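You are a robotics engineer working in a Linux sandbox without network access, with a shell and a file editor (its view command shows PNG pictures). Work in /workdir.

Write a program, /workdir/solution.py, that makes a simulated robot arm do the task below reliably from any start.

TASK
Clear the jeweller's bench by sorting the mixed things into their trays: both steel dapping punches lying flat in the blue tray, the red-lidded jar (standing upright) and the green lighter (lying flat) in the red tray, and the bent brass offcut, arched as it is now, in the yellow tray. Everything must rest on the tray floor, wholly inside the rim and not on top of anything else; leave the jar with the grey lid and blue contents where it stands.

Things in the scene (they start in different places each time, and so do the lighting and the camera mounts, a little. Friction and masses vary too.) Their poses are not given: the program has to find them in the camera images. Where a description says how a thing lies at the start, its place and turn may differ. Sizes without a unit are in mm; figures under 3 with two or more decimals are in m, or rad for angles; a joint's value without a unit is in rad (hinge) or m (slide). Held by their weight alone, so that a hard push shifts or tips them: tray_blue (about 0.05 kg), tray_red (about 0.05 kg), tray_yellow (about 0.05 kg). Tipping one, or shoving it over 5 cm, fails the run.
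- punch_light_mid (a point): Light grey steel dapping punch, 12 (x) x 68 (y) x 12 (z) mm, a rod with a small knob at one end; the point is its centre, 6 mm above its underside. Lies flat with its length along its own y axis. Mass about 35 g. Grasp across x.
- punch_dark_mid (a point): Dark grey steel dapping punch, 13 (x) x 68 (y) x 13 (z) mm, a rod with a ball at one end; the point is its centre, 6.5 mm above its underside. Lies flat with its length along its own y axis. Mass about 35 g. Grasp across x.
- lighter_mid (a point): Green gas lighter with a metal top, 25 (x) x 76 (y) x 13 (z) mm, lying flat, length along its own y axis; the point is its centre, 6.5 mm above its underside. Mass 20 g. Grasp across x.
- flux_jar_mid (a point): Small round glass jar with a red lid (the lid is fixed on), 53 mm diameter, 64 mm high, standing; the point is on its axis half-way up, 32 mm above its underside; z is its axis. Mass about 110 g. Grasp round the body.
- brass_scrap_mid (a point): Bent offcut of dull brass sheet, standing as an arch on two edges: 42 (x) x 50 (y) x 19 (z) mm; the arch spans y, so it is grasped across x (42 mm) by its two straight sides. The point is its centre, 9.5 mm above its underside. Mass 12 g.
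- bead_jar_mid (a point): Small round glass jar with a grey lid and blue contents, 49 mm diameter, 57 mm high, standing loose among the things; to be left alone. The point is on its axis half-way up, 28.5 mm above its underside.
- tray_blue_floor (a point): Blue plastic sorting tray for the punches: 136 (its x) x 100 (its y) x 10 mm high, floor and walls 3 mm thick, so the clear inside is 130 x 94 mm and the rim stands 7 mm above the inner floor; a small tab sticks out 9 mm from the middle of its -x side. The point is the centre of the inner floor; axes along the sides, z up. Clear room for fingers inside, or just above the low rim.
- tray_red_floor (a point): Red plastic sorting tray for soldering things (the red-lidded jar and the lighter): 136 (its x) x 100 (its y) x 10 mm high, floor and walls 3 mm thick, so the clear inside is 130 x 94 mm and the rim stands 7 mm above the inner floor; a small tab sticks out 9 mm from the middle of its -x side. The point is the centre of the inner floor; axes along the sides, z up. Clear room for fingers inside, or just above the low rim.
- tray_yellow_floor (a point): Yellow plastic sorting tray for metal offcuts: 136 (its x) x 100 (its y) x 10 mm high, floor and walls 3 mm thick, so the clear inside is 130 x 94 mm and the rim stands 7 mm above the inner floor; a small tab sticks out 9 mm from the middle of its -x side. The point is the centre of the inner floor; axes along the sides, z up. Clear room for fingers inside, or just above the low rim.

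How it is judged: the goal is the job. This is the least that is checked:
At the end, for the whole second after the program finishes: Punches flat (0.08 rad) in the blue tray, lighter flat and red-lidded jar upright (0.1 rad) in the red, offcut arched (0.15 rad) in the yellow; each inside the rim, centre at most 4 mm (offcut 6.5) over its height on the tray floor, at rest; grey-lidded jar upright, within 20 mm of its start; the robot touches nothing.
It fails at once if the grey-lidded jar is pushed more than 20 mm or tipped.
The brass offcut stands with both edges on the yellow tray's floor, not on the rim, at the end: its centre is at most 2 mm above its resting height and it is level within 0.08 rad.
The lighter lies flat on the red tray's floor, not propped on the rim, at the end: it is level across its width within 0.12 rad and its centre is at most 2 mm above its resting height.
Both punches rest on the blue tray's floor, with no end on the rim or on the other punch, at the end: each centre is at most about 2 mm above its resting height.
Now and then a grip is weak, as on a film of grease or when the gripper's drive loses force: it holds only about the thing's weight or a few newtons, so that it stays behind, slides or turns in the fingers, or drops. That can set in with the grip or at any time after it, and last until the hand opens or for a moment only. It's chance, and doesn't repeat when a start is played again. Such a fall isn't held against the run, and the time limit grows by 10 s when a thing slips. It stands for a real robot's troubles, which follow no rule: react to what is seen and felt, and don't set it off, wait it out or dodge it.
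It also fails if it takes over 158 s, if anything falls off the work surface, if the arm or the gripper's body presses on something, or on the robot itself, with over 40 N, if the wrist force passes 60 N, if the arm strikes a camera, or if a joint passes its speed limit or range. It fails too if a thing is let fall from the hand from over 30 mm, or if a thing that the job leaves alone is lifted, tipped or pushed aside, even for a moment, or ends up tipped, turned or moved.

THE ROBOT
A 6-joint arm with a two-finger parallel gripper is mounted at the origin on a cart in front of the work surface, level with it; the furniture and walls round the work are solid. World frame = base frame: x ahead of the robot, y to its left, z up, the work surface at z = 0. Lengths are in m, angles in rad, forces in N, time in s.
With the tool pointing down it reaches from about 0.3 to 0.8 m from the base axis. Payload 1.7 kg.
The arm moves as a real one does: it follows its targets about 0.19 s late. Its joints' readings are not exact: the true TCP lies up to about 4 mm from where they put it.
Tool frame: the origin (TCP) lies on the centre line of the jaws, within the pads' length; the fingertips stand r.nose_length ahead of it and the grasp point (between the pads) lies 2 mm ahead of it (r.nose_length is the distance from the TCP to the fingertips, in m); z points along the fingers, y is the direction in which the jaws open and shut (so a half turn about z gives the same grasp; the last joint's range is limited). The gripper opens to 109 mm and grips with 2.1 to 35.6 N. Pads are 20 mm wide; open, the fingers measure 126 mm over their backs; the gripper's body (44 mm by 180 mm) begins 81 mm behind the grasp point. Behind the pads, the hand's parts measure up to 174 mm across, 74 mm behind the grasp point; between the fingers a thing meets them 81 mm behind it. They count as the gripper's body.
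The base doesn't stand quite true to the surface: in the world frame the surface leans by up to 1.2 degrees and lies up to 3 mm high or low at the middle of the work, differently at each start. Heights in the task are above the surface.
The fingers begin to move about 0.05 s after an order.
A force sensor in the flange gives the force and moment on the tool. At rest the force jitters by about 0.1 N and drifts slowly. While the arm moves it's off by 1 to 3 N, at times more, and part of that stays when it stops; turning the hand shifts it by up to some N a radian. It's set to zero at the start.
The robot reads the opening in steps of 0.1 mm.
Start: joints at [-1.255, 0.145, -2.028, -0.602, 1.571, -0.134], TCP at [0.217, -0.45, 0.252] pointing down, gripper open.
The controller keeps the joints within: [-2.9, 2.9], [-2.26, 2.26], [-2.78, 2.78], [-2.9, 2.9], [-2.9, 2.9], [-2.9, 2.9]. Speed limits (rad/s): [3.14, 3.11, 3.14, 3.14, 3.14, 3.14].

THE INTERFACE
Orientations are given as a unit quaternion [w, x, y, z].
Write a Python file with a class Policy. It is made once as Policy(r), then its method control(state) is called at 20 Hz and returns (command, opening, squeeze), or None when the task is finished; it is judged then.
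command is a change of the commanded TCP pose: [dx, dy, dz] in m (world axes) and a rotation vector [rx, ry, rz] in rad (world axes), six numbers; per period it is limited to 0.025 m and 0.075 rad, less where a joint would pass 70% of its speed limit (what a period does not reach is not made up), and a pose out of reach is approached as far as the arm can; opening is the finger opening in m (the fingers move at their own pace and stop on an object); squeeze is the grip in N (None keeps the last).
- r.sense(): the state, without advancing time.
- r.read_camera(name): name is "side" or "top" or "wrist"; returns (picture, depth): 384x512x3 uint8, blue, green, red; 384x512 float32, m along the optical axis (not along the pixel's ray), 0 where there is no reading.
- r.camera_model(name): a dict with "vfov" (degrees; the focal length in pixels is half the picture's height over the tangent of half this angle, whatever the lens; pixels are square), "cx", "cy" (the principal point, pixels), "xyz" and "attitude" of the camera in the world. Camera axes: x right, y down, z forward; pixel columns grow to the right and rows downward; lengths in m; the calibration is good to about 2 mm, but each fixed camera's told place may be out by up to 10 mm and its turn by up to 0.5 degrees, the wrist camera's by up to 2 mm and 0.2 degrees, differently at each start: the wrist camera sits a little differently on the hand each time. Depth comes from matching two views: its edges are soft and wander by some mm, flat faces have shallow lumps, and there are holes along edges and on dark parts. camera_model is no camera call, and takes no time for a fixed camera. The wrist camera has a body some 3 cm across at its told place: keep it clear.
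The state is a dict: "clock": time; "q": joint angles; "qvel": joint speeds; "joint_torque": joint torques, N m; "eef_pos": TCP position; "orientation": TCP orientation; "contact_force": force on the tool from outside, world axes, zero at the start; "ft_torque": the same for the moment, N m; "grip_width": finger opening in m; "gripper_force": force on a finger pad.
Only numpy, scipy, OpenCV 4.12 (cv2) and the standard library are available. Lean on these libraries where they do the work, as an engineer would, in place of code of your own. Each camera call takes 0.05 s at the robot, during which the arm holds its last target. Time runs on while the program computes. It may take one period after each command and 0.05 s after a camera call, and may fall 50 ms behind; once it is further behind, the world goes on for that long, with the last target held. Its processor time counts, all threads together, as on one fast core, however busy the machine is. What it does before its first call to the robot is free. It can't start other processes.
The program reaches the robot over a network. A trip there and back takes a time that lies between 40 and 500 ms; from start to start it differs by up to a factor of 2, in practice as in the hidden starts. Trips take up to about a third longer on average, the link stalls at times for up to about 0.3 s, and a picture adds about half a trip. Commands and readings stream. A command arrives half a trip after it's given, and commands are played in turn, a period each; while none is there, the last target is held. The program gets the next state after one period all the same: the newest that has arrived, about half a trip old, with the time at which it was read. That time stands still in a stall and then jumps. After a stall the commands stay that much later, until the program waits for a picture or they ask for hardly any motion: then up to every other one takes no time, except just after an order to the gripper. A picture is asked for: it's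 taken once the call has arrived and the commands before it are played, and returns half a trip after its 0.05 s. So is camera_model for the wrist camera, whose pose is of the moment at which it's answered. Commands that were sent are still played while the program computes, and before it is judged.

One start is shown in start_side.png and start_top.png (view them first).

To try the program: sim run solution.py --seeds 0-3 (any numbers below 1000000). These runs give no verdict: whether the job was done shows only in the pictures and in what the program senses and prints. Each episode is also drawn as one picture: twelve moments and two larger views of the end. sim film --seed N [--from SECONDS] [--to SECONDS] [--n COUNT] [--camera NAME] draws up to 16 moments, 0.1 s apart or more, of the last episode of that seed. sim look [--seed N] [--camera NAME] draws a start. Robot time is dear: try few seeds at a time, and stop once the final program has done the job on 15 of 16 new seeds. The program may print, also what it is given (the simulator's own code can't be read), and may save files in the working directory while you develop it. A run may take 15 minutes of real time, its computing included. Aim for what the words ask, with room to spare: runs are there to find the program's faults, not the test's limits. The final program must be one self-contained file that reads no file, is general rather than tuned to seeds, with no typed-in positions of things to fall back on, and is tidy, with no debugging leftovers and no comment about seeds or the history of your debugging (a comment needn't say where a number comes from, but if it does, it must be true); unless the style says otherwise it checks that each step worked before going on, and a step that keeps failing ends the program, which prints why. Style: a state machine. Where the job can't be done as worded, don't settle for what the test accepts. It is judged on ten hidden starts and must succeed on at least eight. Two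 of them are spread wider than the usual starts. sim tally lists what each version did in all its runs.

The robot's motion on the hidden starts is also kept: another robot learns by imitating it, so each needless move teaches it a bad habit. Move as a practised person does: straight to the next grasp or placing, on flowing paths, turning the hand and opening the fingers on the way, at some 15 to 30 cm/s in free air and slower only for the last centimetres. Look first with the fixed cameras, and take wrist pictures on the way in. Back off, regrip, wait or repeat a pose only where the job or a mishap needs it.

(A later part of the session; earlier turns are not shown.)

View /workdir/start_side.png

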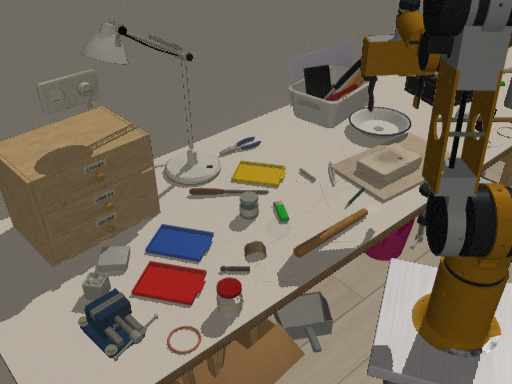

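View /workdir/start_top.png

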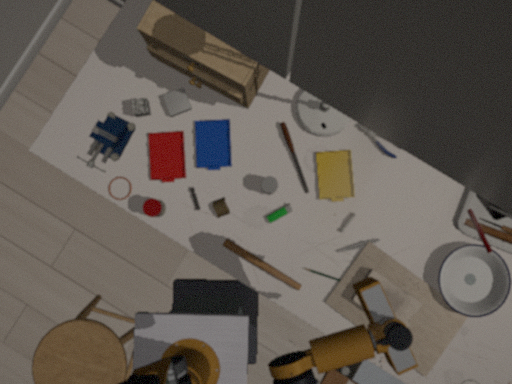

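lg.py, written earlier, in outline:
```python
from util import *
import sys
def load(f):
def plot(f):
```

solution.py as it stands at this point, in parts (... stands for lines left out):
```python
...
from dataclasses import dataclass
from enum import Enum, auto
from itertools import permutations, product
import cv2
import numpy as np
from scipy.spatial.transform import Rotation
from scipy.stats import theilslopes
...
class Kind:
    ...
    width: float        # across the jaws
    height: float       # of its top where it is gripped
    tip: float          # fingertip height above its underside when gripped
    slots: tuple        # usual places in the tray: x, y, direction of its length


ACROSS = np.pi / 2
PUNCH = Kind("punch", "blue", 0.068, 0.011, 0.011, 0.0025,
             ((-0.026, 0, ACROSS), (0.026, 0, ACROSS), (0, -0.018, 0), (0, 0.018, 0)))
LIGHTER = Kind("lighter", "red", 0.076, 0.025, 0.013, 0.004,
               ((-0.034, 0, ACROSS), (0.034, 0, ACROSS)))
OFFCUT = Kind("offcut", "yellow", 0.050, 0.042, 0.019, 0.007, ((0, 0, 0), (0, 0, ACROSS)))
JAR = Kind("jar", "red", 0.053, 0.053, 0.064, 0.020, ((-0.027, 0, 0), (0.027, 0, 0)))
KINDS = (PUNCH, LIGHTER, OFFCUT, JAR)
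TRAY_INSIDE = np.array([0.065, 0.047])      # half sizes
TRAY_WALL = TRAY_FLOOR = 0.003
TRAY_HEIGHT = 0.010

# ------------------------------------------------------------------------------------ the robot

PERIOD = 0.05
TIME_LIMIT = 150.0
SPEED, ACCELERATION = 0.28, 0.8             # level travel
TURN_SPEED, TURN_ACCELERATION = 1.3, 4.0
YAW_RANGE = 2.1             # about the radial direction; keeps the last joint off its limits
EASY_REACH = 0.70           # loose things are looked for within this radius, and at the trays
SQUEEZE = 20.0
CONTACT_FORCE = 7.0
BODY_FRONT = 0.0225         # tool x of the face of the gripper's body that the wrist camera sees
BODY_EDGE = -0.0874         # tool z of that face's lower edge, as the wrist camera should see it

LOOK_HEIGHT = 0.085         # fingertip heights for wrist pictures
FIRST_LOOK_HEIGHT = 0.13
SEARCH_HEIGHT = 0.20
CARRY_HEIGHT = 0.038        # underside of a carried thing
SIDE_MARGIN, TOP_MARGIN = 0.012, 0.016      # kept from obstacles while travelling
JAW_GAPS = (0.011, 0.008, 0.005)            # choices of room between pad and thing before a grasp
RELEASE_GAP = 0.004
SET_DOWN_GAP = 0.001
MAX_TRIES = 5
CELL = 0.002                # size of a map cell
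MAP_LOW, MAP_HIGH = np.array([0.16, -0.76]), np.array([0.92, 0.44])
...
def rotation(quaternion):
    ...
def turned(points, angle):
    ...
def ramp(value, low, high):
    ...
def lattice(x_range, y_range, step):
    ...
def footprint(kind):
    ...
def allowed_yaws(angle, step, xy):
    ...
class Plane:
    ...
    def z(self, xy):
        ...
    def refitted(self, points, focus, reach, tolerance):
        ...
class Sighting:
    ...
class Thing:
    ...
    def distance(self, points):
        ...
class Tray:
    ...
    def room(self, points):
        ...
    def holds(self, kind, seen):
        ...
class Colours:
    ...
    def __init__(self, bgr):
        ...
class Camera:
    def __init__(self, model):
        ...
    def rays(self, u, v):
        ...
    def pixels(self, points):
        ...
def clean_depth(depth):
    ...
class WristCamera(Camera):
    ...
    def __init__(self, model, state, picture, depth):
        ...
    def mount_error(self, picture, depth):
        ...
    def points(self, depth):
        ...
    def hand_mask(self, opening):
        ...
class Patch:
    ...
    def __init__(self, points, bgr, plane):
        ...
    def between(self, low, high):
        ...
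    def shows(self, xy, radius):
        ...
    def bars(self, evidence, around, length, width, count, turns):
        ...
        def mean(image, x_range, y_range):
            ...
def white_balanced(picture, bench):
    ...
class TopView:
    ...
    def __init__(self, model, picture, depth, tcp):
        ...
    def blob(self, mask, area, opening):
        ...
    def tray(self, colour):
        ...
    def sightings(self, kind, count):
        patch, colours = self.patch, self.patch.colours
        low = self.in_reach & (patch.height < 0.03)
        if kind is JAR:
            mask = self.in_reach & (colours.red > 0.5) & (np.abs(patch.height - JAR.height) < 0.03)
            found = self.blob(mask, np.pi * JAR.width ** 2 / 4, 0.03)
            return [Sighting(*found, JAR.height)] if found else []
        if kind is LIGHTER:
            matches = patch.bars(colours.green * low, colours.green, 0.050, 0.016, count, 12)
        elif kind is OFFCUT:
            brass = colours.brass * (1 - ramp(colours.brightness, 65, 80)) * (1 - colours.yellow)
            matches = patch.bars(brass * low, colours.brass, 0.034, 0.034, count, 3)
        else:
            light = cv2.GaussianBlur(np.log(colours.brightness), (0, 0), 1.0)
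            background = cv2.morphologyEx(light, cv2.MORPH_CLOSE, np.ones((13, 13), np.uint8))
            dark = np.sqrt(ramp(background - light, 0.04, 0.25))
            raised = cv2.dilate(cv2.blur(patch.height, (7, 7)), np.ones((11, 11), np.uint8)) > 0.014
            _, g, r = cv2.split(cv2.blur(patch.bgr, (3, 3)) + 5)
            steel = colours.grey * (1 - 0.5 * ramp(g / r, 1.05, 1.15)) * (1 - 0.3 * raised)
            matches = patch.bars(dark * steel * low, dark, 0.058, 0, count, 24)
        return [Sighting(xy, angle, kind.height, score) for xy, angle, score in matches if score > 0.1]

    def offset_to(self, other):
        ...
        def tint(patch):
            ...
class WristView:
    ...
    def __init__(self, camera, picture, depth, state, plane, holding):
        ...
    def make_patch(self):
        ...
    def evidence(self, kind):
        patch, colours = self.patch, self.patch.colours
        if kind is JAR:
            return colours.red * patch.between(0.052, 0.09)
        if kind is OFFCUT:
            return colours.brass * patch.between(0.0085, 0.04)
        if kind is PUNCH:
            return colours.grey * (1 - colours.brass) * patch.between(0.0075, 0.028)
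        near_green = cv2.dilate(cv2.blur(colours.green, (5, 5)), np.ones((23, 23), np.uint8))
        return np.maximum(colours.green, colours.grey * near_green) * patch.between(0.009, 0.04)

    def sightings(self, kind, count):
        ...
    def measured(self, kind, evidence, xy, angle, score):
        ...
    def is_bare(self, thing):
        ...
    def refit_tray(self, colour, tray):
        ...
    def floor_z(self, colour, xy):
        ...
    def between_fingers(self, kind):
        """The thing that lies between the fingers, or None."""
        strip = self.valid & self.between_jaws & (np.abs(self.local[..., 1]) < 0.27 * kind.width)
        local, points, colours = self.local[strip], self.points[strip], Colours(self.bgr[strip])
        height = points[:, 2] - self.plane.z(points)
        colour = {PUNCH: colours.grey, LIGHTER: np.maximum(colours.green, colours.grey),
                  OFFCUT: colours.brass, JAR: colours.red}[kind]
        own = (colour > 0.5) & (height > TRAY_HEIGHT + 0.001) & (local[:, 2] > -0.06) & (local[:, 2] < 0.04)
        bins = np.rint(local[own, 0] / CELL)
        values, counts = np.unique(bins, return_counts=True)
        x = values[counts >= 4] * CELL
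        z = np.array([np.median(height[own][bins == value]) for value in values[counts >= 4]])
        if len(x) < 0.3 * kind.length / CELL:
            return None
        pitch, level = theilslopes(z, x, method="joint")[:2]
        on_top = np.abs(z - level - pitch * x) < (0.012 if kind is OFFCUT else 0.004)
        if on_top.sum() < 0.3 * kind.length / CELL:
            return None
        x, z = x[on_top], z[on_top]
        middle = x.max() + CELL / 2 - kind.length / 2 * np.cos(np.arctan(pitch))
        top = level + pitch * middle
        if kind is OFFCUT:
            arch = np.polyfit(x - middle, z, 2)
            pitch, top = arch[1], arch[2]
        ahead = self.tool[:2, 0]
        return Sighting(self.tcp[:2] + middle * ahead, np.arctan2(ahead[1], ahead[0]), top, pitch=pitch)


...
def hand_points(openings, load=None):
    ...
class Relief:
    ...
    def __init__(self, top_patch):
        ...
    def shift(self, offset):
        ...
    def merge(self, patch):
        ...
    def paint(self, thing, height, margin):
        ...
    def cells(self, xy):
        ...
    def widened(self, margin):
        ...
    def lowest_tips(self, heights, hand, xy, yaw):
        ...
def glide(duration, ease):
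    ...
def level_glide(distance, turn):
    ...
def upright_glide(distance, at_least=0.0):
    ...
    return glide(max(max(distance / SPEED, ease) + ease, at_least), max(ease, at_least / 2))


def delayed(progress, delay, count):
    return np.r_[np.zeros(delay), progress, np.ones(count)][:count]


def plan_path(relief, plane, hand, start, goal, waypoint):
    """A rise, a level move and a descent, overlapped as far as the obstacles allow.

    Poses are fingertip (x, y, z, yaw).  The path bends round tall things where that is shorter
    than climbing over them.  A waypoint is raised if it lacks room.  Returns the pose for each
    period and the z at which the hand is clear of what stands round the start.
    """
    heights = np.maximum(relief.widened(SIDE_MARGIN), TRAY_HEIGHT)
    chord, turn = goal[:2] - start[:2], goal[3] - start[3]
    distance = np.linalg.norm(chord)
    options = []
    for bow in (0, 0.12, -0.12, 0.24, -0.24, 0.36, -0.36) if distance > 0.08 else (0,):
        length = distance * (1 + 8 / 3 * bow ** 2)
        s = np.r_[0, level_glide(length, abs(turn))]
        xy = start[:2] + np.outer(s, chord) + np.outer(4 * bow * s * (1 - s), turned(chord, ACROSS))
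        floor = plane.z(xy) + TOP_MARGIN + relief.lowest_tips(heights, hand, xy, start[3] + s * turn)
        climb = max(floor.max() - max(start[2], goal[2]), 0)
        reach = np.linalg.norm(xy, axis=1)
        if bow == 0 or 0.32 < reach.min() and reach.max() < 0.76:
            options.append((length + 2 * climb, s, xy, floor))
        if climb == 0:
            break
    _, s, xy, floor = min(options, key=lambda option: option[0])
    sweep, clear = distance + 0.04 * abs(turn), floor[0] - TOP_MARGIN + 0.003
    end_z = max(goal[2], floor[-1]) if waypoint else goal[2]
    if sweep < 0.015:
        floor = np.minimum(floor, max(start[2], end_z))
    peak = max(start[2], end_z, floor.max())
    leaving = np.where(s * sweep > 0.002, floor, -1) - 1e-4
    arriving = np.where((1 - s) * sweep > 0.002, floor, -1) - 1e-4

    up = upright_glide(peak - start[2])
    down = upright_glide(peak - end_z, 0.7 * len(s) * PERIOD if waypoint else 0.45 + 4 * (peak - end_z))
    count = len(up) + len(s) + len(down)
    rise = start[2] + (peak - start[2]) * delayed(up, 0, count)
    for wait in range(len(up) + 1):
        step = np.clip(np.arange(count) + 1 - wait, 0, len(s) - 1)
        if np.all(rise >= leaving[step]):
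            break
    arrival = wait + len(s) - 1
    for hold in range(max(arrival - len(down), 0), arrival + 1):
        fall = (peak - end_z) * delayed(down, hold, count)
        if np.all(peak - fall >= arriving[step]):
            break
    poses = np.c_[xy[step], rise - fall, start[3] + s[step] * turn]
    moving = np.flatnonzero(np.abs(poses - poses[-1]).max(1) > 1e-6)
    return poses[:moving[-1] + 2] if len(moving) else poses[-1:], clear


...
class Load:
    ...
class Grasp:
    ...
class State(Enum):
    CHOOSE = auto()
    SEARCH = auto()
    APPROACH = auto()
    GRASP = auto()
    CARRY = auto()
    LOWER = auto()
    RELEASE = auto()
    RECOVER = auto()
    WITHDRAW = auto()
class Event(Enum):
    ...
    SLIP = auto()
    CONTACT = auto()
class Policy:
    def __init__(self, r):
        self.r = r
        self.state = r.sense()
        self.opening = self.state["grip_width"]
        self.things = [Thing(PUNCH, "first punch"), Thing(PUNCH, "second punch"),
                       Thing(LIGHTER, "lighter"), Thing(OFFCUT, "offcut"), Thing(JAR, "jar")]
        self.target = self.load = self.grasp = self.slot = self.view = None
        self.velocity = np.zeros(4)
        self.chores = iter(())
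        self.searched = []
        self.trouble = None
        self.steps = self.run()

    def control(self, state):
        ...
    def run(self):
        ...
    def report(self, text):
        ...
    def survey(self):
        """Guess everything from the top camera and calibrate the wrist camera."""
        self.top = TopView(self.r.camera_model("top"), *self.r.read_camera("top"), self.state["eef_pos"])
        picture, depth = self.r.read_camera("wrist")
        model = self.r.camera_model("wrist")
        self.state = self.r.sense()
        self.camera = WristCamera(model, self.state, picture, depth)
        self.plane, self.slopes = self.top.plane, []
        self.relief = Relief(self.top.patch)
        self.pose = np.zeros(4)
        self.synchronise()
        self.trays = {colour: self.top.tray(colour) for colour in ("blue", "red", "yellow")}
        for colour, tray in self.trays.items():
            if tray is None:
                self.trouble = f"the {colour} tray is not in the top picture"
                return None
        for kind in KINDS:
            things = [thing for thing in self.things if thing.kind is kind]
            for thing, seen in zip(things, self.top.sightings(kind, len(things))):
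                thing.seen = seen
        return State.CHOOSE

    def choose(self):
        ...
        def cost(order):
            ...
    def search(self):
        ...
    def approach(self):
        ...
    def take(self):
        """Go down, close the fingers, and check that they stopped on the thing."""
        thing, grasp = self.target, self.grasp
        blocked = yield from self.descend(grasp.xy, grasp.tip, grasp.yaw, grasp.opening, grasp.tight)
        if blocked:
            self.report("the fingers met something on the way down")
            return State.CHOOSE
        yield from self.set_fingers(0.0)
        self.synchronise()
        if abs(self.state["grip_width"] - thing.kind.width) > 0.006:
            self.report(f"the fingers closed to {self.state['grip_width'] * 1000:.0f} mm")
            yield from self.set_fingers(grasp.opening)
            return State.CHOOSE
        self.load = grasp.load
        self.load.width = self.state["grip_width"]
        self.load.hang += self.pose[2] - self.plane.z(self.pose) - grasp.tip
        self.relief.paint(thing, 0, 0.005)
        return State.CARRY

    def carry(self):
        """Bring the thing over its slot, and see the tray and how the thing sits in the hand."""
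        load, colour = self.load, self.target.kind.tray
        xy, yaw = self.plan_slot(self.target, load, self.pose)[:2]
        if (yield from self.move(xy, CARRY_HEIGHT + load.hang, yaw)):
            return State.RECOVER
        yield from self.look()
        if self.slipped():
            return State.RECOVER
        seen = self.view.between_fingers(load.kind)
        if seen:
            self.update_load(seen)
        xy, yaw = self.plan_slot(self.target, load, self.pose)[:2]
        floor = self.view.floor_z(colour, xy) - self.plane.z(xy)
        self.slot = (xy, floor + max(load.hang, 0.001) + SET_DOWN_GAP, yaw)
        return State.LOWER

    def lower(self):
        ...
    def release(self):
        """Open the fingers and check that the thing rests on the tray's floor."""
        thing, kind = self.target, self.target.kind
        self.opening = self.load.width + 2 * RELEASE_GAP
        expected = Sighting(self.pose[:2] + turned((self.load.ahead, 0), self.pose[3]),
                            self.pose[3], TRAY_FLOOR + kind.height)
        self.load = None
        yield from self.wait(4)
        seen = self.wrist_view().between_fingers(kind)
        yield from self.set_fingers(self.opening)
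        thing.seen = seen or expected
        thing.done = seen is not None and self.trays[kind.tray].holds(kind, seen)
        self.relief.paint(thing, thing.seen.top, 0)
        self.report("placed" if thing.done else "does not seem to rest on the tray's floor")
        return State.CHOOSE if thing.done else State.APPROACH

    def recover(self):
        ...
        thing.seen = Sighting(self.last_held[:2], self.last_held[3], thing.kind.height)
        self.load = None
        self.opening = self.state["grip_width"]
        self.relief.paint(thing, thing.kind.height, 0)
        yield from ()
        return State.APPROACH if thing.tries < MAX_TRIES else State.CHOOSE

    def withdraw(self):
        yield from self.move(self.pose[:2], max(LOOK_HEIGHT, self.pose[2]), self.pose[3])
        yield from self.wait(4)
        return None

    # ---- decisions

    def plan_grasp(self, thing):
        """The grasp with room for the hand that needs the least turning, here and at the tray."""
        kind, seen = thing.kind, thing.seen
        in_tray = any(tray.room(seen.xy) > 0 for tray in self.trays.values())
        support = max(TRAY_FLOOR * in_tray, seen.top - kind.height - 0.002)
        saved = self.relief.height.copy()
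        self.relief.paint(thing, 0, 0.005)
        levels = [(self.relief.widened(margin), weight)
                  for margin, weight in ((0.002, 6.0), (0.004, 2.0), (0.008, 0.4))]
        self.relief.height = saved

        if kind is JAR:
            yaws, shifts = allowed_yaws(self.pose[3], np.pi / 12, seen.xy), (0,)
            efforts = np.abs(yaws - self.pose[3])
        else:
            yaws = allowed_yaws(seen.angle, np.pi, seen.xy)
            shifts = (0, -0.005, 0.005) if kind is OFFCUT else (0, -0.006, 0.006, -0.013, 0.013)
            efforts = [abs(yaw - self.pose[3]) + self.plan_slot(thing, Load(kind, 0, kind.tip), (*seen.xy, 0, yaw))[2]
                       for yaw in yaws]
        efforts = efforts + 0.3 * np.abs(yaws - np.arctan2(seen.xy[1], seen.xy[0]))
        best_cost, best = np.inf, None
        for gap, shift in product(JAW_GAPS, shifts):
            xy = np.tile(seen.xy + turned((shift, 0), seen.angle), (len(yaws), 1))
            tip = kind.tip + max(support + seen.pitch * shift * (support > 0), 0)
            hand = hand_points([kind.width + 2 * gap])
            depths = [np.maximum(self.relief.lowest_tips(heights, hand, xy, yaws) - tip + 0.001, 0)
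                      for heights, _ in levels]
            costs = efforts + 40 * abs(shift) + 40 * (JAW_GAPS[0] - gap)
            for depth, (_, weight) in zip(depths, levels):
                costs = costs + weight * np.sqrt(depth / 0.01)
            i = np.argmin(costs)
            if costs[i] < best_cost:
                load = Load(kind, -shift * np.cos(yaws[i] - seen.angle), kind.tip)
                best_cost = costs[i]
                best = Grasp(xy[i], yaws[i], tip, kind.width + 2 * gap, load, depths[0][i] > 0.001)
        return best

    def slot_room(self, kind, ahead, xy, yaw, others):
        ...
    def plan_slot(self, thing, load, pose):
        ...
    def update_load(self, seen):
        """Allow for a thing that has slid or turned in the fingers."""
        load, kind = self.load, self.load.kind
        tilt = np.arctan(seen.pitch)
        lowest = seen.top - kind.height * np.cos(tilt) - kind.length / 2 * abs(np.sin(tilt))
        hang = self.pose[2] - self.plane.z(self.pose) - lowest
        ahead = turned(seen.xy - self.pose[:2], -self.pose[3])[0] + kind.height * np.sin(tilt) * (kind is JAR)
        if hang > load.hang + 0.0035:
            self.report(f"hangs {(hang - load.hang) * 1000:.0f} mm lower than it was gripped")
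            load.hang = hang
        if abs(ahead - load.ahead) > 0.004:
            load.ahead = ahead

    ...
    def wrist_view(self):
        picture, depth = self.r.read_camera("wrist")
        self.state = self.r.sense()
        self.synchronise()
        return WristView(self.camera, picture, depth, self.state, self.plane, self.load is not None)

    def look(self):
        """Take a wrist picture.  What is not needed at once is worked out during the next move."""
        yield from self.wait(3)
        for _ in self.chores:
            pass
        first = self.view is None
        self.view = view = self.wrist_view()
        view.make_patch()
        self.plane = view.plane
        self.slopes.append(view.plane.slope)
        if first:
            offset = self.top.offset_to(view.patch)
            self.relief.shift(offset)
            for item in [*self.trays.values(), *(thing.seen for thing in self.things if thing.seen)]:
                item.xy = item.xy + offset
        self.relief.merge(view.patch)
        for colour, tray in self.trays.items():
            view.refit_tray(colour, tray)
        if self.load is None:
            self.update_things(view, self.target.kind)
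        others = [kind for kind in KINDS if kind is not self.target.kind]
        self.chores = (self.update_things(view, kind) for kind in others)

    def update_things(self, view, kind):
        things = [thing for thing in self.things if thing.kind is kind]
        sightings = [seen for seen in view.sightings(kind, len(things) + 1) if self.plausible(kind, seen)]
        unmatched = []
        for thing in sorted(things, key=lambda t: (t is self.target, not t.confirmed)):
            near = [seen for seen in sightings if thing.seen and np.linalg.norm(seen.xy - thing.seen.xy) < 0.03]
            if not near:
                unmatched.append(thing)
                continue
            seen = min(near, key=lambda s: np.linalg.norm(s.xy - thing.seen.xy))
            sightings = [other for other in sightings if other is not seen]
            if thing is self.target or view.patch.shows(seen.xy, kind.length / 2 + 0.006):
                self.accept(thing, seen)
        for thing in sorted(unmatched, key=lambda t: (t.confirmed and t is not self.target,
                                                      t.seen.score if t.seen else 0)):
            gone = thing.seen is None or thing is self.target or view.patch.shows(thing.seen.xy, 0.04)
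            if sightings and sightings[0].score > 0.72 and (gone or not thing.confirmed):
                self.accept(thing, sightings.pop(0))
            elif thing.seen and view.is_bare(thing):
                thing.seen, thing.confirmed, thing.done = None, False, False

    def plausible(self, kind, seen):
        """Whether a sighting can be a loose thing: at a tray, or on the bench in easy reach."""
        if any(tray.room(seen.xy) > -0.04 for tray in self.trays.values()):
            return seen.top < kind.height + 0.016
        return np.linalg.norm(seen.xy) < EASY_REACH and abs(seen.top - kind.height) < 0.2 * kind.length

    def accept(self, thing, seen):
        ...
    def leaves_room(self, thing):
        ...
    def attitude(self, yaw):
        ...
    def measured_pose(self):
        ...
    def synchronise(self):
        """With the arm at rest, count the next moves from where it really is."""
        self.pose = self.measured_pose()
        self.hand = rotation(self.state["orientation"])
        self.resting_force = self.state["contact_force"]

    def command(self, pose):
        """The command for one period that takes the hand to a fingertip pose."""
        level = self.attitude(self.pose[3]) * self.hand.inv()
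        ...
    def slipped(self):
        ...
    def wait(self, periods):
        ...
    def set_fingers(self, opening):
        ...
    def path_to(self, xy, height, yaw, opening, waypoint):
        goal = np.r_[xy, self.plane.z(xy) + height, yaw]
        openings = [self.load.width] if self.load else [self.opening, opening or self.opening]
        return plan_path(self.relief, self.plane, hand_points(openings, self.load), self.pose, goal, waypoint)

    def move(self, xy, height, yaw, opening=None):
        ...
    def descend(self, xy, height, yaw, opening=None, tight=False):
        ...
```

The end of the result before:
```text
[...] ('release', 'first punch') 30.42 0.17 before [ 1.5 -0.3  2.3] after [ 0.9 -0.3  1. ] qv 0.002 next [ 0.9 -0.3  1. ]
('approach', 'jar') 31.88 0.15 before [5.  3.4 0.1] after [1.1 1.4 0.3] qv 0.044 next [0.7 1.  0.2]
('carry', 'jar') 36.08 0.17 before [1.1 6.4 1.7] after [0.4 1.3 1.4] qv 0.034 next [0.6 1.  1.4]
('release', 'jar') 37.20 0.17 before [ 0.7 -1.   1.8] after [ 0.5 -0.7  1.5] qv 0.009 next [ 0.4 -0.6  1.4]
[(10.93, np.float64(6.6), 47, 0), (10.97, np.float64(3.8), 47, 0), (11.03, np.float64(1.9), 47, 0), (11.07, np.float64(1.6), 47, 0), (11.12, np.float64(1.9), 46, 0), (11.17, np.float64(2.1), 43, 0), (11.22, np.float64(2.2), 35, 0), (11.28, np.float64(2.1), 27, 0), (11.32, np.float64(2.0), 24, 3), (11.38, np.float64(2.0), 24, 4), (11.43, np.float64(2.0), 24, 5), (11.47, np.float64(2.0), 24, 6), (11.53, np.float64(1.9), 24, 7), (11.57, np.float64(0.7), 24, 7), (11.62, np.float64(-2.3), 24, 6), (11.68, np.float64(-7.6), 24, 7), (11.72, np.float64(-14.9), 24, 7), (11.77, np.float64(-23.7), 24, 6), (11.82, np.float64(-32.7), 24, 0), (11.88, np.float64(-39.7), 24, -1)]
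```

```bash
cd /workdir; cat > z2.py <<'E'
from lg import *
import solution as S
np.set_printoptions(suppress=True,linewidth=250,precision=1)
t=[]
for f in sys.argv[1:]:
  L=load(f);n,p,a,b,st=L['pic'][1];cam=S.WristCamera(L['model']['wrist'],b,*p);pl=S.Plane(np.zeros(2),0)
  for n,p,a,b,st in L['pic'][2:]:
    w=S.WristView(cam,*p,b,pl,st[0]=='carry');pl=w.plane
    if st[0]!='approach':
        k={'p':S.PUNCH,'l':S.LIGHTER,'o':S.OFFCUT,'j':S.JAR}[st[1].split()[-1][0]]
        strip=w.valid&w.between_jaws&(abs(w.local[...,1])<.27*k.width)
        im=np.clip(w.bgr*1.6,0,255).astype(np.uint8)[120:340,160:370];g=np.full((180,210,3),255,np.uint8)
        x=w.local[strip][:,0];h=w.points[strip][:,2]-w.plane.z(w.points[strip]);h0=b['eef_pos'][2]-.014-w.plane.z(b['eef_pos'])
        u=(x*1900+105).astype(int);v=(110-(h-h0)*1900).astype(int);ok=(u>=0)&(u<210)&(v>=0)&(v<180);g[:,105]=200;g[110]=200;g[v[ok],u[ok]]=np.clip(w.bgr[strip][ok],0,200)
        t.append(np.vstack([im,g]))
t+= [t[0]*0]*(-len(t)%10)
cv2.imwrite('m.png',np.vstack([np.hstack(t[i:i+10]) for i in range(0,len(t),10)]))
E
python3 z2.py runs/r17327634.pkl runs/r17328286.pkl
```

View /workdir/m.png

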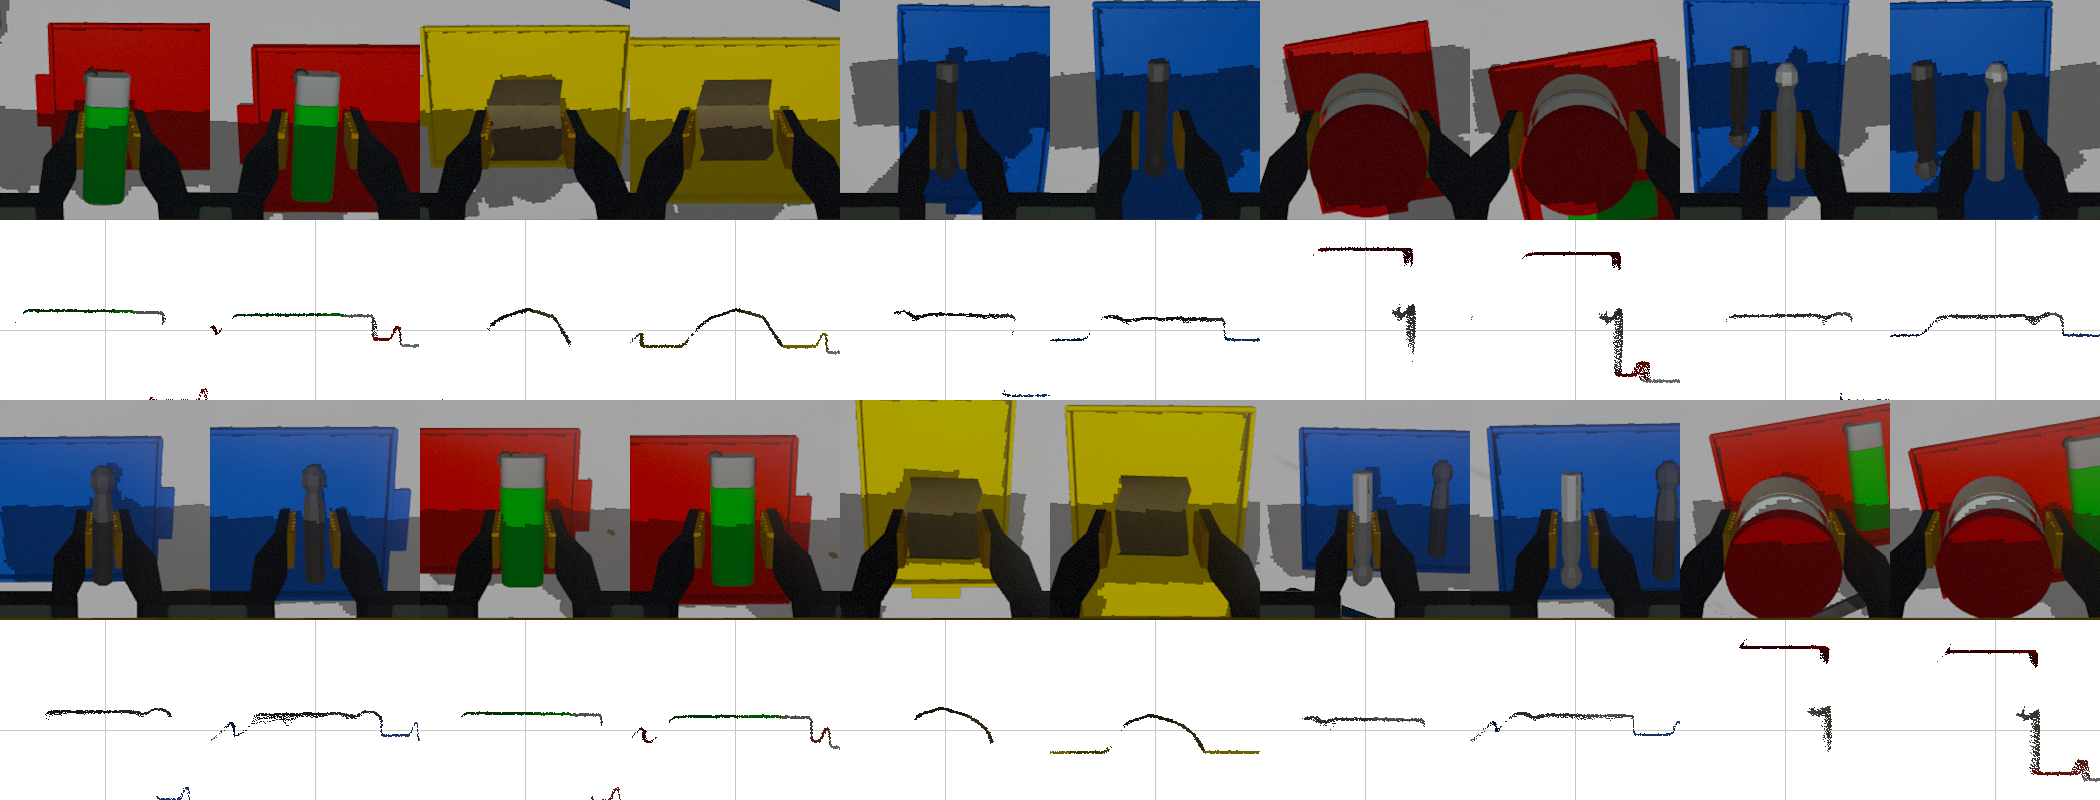

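```bash
cd /workdir; cat > ed5.py <<'E'
s=open('solution.py').read()
def rep(a,b):
    global s
    assert a in s,a
    s=s.replace(a,b)
rep("YAW_RANGE = 2.1 ","YAW_RANGE = 2.4 ")
rep("0.011, 0.011, 0.0025,","0.011, 0.011, 0.0022,")
# in-hand offcut
rep('''        middle = x.max() + CELL / 2 - kind.length / 2 * np.cos(np.arctan(pitch))
        top = level + pitch * middle
        if kind is OFFCUT:
            arch = np.polyfit(x - middle, z, 2)
            pitch, top = arch[1], arch[2]
''','''        if kind is OFFCUT:
            middle, top, pitch = x[z > z.max() - 0.004].mean(), z.max(), 0.0
        else:               # the end towards the camera shows best
            middle = x.max() - kind.length / 2 * np.cos(np.arctan(pitch))
            top = level + pitch * middle
''')
rep("if abs(ahead - load.ahead) > 0.004:","if abs(ahead - load.ahead) > 0.002:")
# grip
rep('''        self.synchronise()
        if abs(self.state["grip_width"] - thing.kind.width) > 0.006:''','''        if not 0.8 * thing.kind.width < self.state["grip_width"] < thing.kind.width + 0.006:''')
rep("self.load.hang += self.pose[2] - self.plane.z(self.pose) - grasp.tip","self.load.hang += self.measured_pose()[2] - self.plane.z(self.pose) - grasp.tip")
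rep("self.opening = self.load.width + 2 * RELEASE_GAP","self.opening = max(self.load.width, kind.width) + 2 * RELEASE_GAP")
rep('''        seen = self.wrist_view().between_fingers(kind)
''','''        seen = self.wrist_view().between_fingers(kind)
        self.synchronise()
''')
rep('''        self.state = self.r.sense()
        self.synchronise()
        return WristView''','''        self.state = self.r.sense()
        return WristView''')
rep('''        yield from self.wait(3)
        for _ in self.chores:''','''        yield from self.wait(5)
        for _ in self.chores:''')
rep('''        view.make_patch()
''','''        self.resting_force = self.state["contact_force"]
        if first or np.any(np.abs(self.measured_pose() - self.pose) > (0.004, 0.004, 0.0025, 0.03)):
            self.synchronise()
        view.make_patch()
''')
rep('''        self.hand = rotation(self.state["orientation"])
        self.resting_force = self.state["contact_force"]
''','''        self.hand = rotation(self.state["orientation"])
''')
rep("hang = self.pose[2] - self.plane.z(self.pose) - lowest","hang = self.measured_pose()[2] - self.plane.z(self.pose) - lowest")
rep("ahead = turned(seen.xy - self.pose[:2], -self.pose[3])[0] + kind","ahead = turned(seen.xy - self.view.tcp[:2], -self.pose[3])[0] + kind")
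# lift clear
rep("def plan_path(relief, plane, hand, start, goal, waypoint):","def plan_path(relief, plane, hand, start, goal, waypoint, lift):")
rep('''    than climbing over them.  A waypoint is raised if it lacks room.  Returns the pose for each
    period and the z at which the hand is clear of what stands round the start.''','''    than climbing over them.  A waypoint is raised if it lacks room, and the hand rises at least
    by the lift before it moves off.  Returns the pose for each period and the z at which the hand
    is clear of what stands round the start.''')
rep('''    peak = max(start[2], end_z, floor.max())
    leaving = np.where(s * sweep > 0.002, floor, -1) - 1e-4''','''    peak = max(start[2] + lift, end_z, floor.max())
    leaving = np.where(s * sweep > 0.002, np.maximum(floor, start[2] + lift), -1) - 1e-4''')
rep('''        return plan_path(self.relief, self.plane, hand_points(openings, self.load), self.pose, goal, waypoint)''',
'''        # A thing that stays behind must come out of the fingers rather than be dragged along.
        lift = self.load.kind.height - self.load.hang if self.load and waypoint else 0.0
        return plan_path(self.relief, self.plane, hand_points(openings, self.load),
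                         self.pose, goal, waypoint, lift)''')
rep('''        xy, yaw = self.plan_slot(self.target, load, self.pose)[:2]
        if (yield from self.move(xy, CARRY_HEIGHT + load.hang, yaw)):''','''        xy, yaw = self.plan_slot(self.target, load, self.pose)[:2]
        if (yield from self.move(xy, max(CARRY_HEIGHT + load.hang, load.kind.height + 0.003), yaw)):''')
rep("support = max(TRAY_FLOOR * in_tray, seen.top - kind.height - 0.002)","support = max(TRAY_FLOOR * in_tray, seen.top - kind.height - 0.002)\n        deeper = 0.0007 * max(thing.tries - 2, 0)")
rep("tip = kind.tip + max(support + seen.pitch * shift * (support > 0), 0)","tip = kind.tip - deeper + max(support + seen.pitch * shift * (support > 0), 0)")
rep("np.cos(yaws[i] - seen.angle), kind.tip)","np.cos(yaws[i] - seen.angle), kind.tip - deeper)")
# final check
rep('''    def withdraw(self):
        yield from self.move(self.pose[:2], max(LOOK_HEIGHT, self.pose[2]), self.pose[3])
        yield from self.wait(4)
        return None
''','''    def withdraw(self):
        """Lift the hand clear and take a last look."""
        height = max(LOOK_HEIGHT, self.pose[2] - self.plane.z(self.pose))
        yield from self.move(self.pose[:2], height, self.pose[3])
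        if self.trouble:
            return None
        yield from self.look()
        self.finish_chores()
        return None if all(thing.done for thing in self.things) else State.CHOOSE
''')
rep('''        for _ in self.chores:
            pass
        first''','''        self.finish_chores()
        first''')
rep('''    def update_things(self, view, kind):
''','''    def finish_chores(self):
        for _ in self.chores:
            pass

    def update_things(self, view, kind):
        """Match what a view shows of one kind with the things of that kind."""
        sought = None if self.target.done else self.target
''')
a=s.index("        sought = None");b=s.index("    def plausible")
s=s[:a]+s[a:b].replace("t is self.target","t is sought").replace("thing is self.target","thing is sought").replace("t is not self.target","t is not sought")+s[b:]
rep("        self.searched = []\n","")
open('solution.py','w').write(s)
E
python3 ed5.py; cat solution.py tail.py > dev.py; sim run dev.py --seeds 2-5
```

```text
seed 2: stopped at 87.59 s: the program stopped with an error, or used up its computing time (87.59 s, 0.09 s of it while the program computed)
  peaks (forces smoothed over 0.04 s; joint_speed as a share of its limit): {'wrist_N': 43.68, 'joint_speed': 0.47}
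  printed:
    Traceback (most recent call last):
      File "/workdir/dev.py", line 1216, in control
        _pk.dump(('tick',(st,getattr(s,'pose',np.zeros(4)).copy(),s.opening,s.log.get('st'),_tm.process_time()-t,None if o is None else o[0],s.plane.z(s.pose) if hasattr(s,'pose') else 0)),s.log['f']);s.log['f'].flush()
                                                                                                                                                                                                         ~~~~~~~~~~~~~~~~^^
    OSError: [Errno 27] File too large
    runs/r17627205.pkl
          . w 23.7 hang 3.4 | seen hang 4.0 ahead -0.9/-0.0 pitch -0.002
      7.3 s  lighter: placed top -0.0 pitch -0.005 room 8.1
          . w 10.4 hang 2.6 | seen hang 2.5 ahead 0.3/-0.0 pitch -0.013
     12.8 s  first punch: placed top -0.5 pitch -0.010 room 11.4
          . w 50.4 hang 20.6 | seen hang 21.3 ahead -4.8/-0.0 pitch 0.000
     18.9 s  jar: does not seem to rest on the tray's floor top 12.6 pitch -0.003 room 11.7
          . w 50.4 hang 23.1 | seen hang 19.9 ahead -1.4/-0.0 pitch 0.001
     24.6 s  jar: does not seem to rest on the tray's floor top 12.5 pitch -0.002 room 10.6
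          . w 50.4 hang 23.0 | seen hang 21.0 ahead -1.5/-0.0 pitch -0.001
     30.2 s  jar: does not seem to rest on the tray's floor top 12.5 pitch 0.001 room 12.2
          . w 50.4 hang 21.0 | seen hang 17.7 ahead -1.0/-0.0 pitch -0.001
     36.1 s  jar: does not seem to rest on the tray's floor top 12.5 pitch -0.004 room 10.4
          . w 50.4 hang 22.4 | seen hang 19.5 ahead -1.1/-0.0 pitch -0.001
     41.1 s  jar: does not seem to rest on the tray's floor top 12.5 pitch -0.002 room 13.7
          . w 50.4 hang 17.5 | seen hang 16.2 ahead -2.4/-0.0 pitch -0.001
     46.6 s  jar: does not seem to rest on the tray's floor top 12.5 pitch -0.004 room 10.2
          . w 50.4 hang 18.6 | seen hang 16.4 ahead -2.8/-0.0 pitch -0.001
     52.4 s  jar: does not seem to rest on the tray's floor top 12.5 pitch -0.001 room 10.9
          . w 50.4 hang 19.5 | seen hang 15.7 ahead -0.1/-0.0 pitch 0.000
     58.0 s  jar: does not seem to rest on the tray's floor top 12.5 pitch -0.001 room 11.8
          . w 50.4 hang 18.2 | seen hang 16.6 ahead -0.9/-0.0 pitch -0.003
     63.7 s  jar: does not seem to rest on the tray's floor top 12.5 pitch -0.003 room 11.8
          . w 50.4 hang 16.7 | seen hang 14.7 ahead -1.2/-0.0 pitch -0.002
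     68.8 s  jar: does not seem to rest on the tray's floor top 12.5 pitch 0.001 room 10.9
          . w 50.4 hang 17.2 | seen hang 13.4 ahead -0.2/-0.0 pitch -0.004
     74.5 s  jar: does not seem to rest on the tray's floor top 12.5 pitch -0.004 room 11.1
          . w 50.4 hang 16.4 | seen hang 14.2 ahead -0.4/-0.0 pitch -0.003
     80.1 s  jar: does not seem to rest on the tray's floor top 12.5 pitch -0.002 room 12.2
          . w 50.4 hang 14.9 | seen hang 12.2 ahead -0.8/-0.0 pitch -0.002
     85.8 s  jar: does not seem to rest on the tray's floor top 12.5 pitch -0.003 room 10.6
    Traceback (most recent call last):
      File "/workdir/dev.py", line 1213, in control
        try: o=super().control(st)
               ~~~~~~~~~~~~~~~^^^^
      File "/workdir/dev.py", line 731, in control
        command = next(self.steps, None)
      File "/workdir/dev.py", line 741, in run
        state = yield from handlers[state]()
                ^^^^^^^^^^^^^^^^^^^^^^^^^^^^
      File "/workdir/dev.py", line 1197, in g
        s.log['st']=(n,s.target.name if s.target else None);return (yield from f())
                                                                    ^^^^^^^^^^^^^^
      File "/workdir/dev.py", line 819, in approach
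        yield from self.look()
      File "/workdir/dev.py", line 1016, in look
        self.view = view = self.wrist_view()
                           ~~~~~~~~~~~~~~~^^
      File "/workdir/dev.py", line 1007, in wrist_view
        picture, depth = self.r.read_camera("wrist")
                         ~~~~~~~~~~~~~~~~~~^^^^^^^^^
      File "/workdir/dev.py", line 1190, in read_camera
        a=s.r.sense();p=s.r.read_camera(n);_pk.dump(('pic',(n,p,a,s.r.sense(),s.log.get('st'))),s.log['f']);s.log['f'].flush();return p
                                           ~~~~~~~~^^^^^^^^^^^^^^^^^^^^^^^^^^^^^^^^^^^^^^^^^^^^^^^^^^^^^^^^
    OSError: [Errno 27] File too large
    
    Exception ignored in: <_io.BufferedWriter name='/workdir/runs/r17627205.pkl'>
    OSError: [Errno 27] File too large
seed 3: stopped at 87.48 s: the program stopped with an error, or used up its computing time (87.48 s, 0.22 s of it while the program computed)
  peaks (forces smoothed over 0.04 s; joint_speed as a share of its limit): {'wrist_N': 16.25, 'joint_speed': 0.42}
  printed:
    Traceback (most recent call last):
      File "/workdir/dev.py", line 1216, in control
        _pk.dump(('tick',(st,getattr(s,'pose',np.zeros(4)).copy(),s.opening,s.log.get('st'),_tm.process_time()-t,None if o is None else o[0],s.plane.z(s.pose) if hasattr(s,'pose') else 0)),s.log['f']);s.log['f'].flush()
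                                                                                                                                                                                                         ~~~~~~~~~~~~~~~~^^
    OSError: [Errno 27] File too large
    runs/r17627597.pkl
          . w 23.9 hang 3.9 | seen hang 3.0 ahead -1.3/-0.0 pitch 0.004
      7.0 s  lighter: placed top 0.0 pitch 0.006 room 8.5
          . w 11.6 hang 2.9 | seen hang 6.2 ahead 2.4/-0.0 pitch -0.012
     13.9 s  second punch: placed top 0.6 pitch -0.012 room 13.0
          . w 51.1 hang 21.2 | seen hang 20.0 ahead -2.6/-0.0 pitch 0.000
     20.7 s  jar: placed top 0.0 pitch 0.002 room 11.4
          . w 10.5 hang 2.6 | seen hang 2.3 ahead -1.2/-0.0 pitch -0.007
     28.4 s  first punch: does not seem to rest on the tray's floor top 6.0 pitch -0.209 room 23.7
          . w 10.9 hang 4.1 | seen hang 2.9 ahead -2.1/-0.0 pitch -0.290
     32.3 s  first punch: hangs 8 mm lower than it was gripped
     33.4 s  first punch: does not seem to rest on the tray's floor top 7.6 pitch -0.258 room 23.4
          . w 10.7 hang 2.4 | seen hang -0.5 ahead -1.0/-0.0 pitch -0.258
     36.9 s  first punch: hangs 4 mm lower than it was gripped
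     38.0 s  first punch: does not seem to rest on the tray's floor top 7.5 pitch -0.262 room 23.8
          . w 10.7 hang 1.5 | seen hang -1.3 ahead -1.0/-0.0 pitch -0.259
     41.5 s  first punch: hangs 5 mm lower than it was gripped
     42.7 s  first punch: does not seem to rest on the tray's floor top 7.6 pitch -0.258 room 23.5
          . w 10.7 hang 0.5 | seen hang -3.4 ahead 0.1/-0.0 pitch -0.254
     46.1 s  first punch: hangs 4 mm lower than it was gripped
     47.3 s  first punch: does not seem to rest on the tray's floor top 7.2 pitch -0.242 room 23.7
          . w 10.7 hang 3.0 | seen hang -1.4 ahead -0.3/-0.0 pitch -0.244
     50.7 s  first punch: hangs 5 mm lower than it was gripped
     51.9 s  first punch: does not seem to rest on the tray's floor top 6.8 pitch -0.250 room 23.3
          . w 10.5 hang -0.2 | seen hang -5.0 ahead -7.3/-6.0 pitch -0.252
     55.5 s  first punch: hangs 4 mm lower than it was gripped
     56.7 s  first punch: does not seem to rest on the tray's floor top 6.2 pitch -0.222 room 22.9
          . w 10.7 hang -1.7 | seen hang -3.9 ahead -1.9/-0.0 pitch -0.225
     60.4 s  first punch: hangs 4 mm lower than it was gripped
     61.5 s  first punch: does not seem to rest on the tray's floor top 7.1 pitch -0.245 room 23.5
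          . w 10.8 hang 0.2 | seen hang -3.8 ahead 5.7/6.0 pitch -0.243
     65.0 s  first punch: hangs 6 mm lower than it was gripped
     66.2 s  first punch: does not seem to rest on the tray's floor top 7.4 pitch -0.254 room 24.1
          . w 10.7 hang -3.5 | seen hang -7.5 ahead -0.0/-0.0 pitch -0.251
     71.5 s  first punch: hangs 4 mm lower than it was gripped
     72.7 s  first punch: does not seem to rest on the tray's floor top 7.1 pitch -0.255 room 23.6
          . w 10.7 hang -3.8 | seen hang -7.4 ahead -1.1/-0.0 pitch -0.255
     78.0 s  first punch: hangs 4 mm lower than it was gripped
     79.2 s  first punch: does not seem to rest on the tray's floor top 7.2 pitch -0.248 room 23.7
          . w 10.7 hang -2.5 | seen hang -7.3 ahead -3.4/-0.0 pitch -0.243
     86.2 s  first punch: does not seem to rest on the tray's floor top 6.6 pitch -0.233 room 25.4
    Traceback (most recent call last):
      File "/workdir/dev.py", line 1213, in control
        try: o=super().control(st)
               ~~~~~~~~~~~~~~~^^^^
      File "/workdir/dev.py", line 731, in control
        command = next(self.steps, None)
      File "/workdir/dev.py", line 741, in run
        state = yield from handlers[state]()
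                ^^^^^^^^^^^^^^^^^^^^^^^^^^^^
      File "/workdir/dev.py", line 1197, in g
        s.log['st']=(n,s.target.name if s.target else None);return (yield from f())
                                                                    ^^^^^^^^^^^^^^
      File "/workdir/dev.py", line 819, in approach
        yield from self.look()
      File "/workdir/dev.py", line 1016, in look
        self.view = view = self.wrist_view()
                           ~~~~~~~~~~~~~~~^^
      File "/workdir/dev.py", line 1007, in wrist_view
        picture, depth = self.r.read_camera("wrist")
                         ~~~~~~~~~~~~~~~~~~^^^^^^^^^
      File "/workdir/dev.py", line 1190, in read_camera
        a=s.r.sense();p=s.r.read_camera(n);_pk.dump(('pic',(n,p,a,s.r.sense(),s.log.get('st'))),s.log['f']);s.log['f'].flush();return p
                                           ~~~~~~~~^^^^^^^^^^^^^^^^^^^^^^^^^^^^^^^^^^^^^^^^^^^^^^^^^^^^^^^^
    OSError: [Errno 27] File too large
    
    Exception ignored in: <_io.BufferedWriter name='/workdir/runs/r17627597.pkl'>
    OSError: [Errno 27] File too large
seed 4: ran (36.31 s, 0.24 s of it while the program computed)
  peaks (forces smoothed over 0.04 s; joint_speed as a share of its limit): {'wrist_N': 7.06, 'joint_speed': 0.5}
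  printed:
    runs/r17627322.pkl
          . w 23.7 hang 4.0 | seen hang 3.7 ahead 4.6/0.0 pitch 0.012
      7.5 s  lighter: placed top 0.1 pitch 0.006 room 8.2
          . w 10.5 hang 2.9 | seen hang 2.6 ahead -0.0/-0.0 pitch -0.012
     14.3 s  second punch: placed top -0.4 pitch -0.015 room 24.0
          . w 11.6 hang 3.0 | seen hang 0.5 ahead 3.6/-0.0 pitch 0.011
     20.2 s  first punch: placed top 0.5 pitch 0.004 room 24.2
          . w 49.8 hang 21.0 | seen hang 19.7 ahead -0.7/-0.0 pitch -0.001
     27.2 s  jar: placed top 0.2 pitch -0.004 room 11.5
          . w 38.2 hang 7.2 | seen hang 6.7 ahead 0.8/-0.0 pitch 0.000
     33.7 s  offcut: placed top 0.3 pitch 0.000 room 20.5
    Done: all five things are in their trays.
seed 5: ran (36.53 s, 0.08 s of it while the program computed)
  peaks (forces smoothed over 0.04 s; joint_speed as a share of its limit): {'wrist_N': 7.65, 'joint_speed': 0.43}
  printed:
    runs/r17627001.pkl
          . w 11.8 hang 2.2 | seen hang 1.2 ahead 0.1/-0.0 pitch 0.013
      7.0 s  first punch: placed top 0.4 pitch 0.012 room 23.0
          . w 38.3 hang 7.3 | seen hang 7.2 ahead -3.6/-5.0 pitch 0.000
     14.0 s  offcut: placed top 0.1 pitch 0.000 room 21.9
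          . w 23.7 hang 4.8 | seen hang 4.0 ahead -0.2/-0.0 pitch -0.005
     20.3 s  lighter: placed top 0.1 pitch -0.004 room 8.2
          . w 50.8 hang 20.6 | seen hang 20.4 ahead -3.2/-0.0 pitch -0.002
     26.9 s  jar: placed top -0.1 pitch -0.001 room 11.6
     29.6 s  second punch: searching
     35.1 s  second punch: not found
    Stopped: 5 tries failed for the second punch.
seed 2 drawn, picture: /workdir/pics/film_28_2.png
seed 3 drawn, picture: /workdir/pics/film_28_3.png
seed 4 drawn, picture: /workdir/pics/film_28_4.png
seed 5 drawn, picture: /workdir/pics/film_28_5.png
4 run
```

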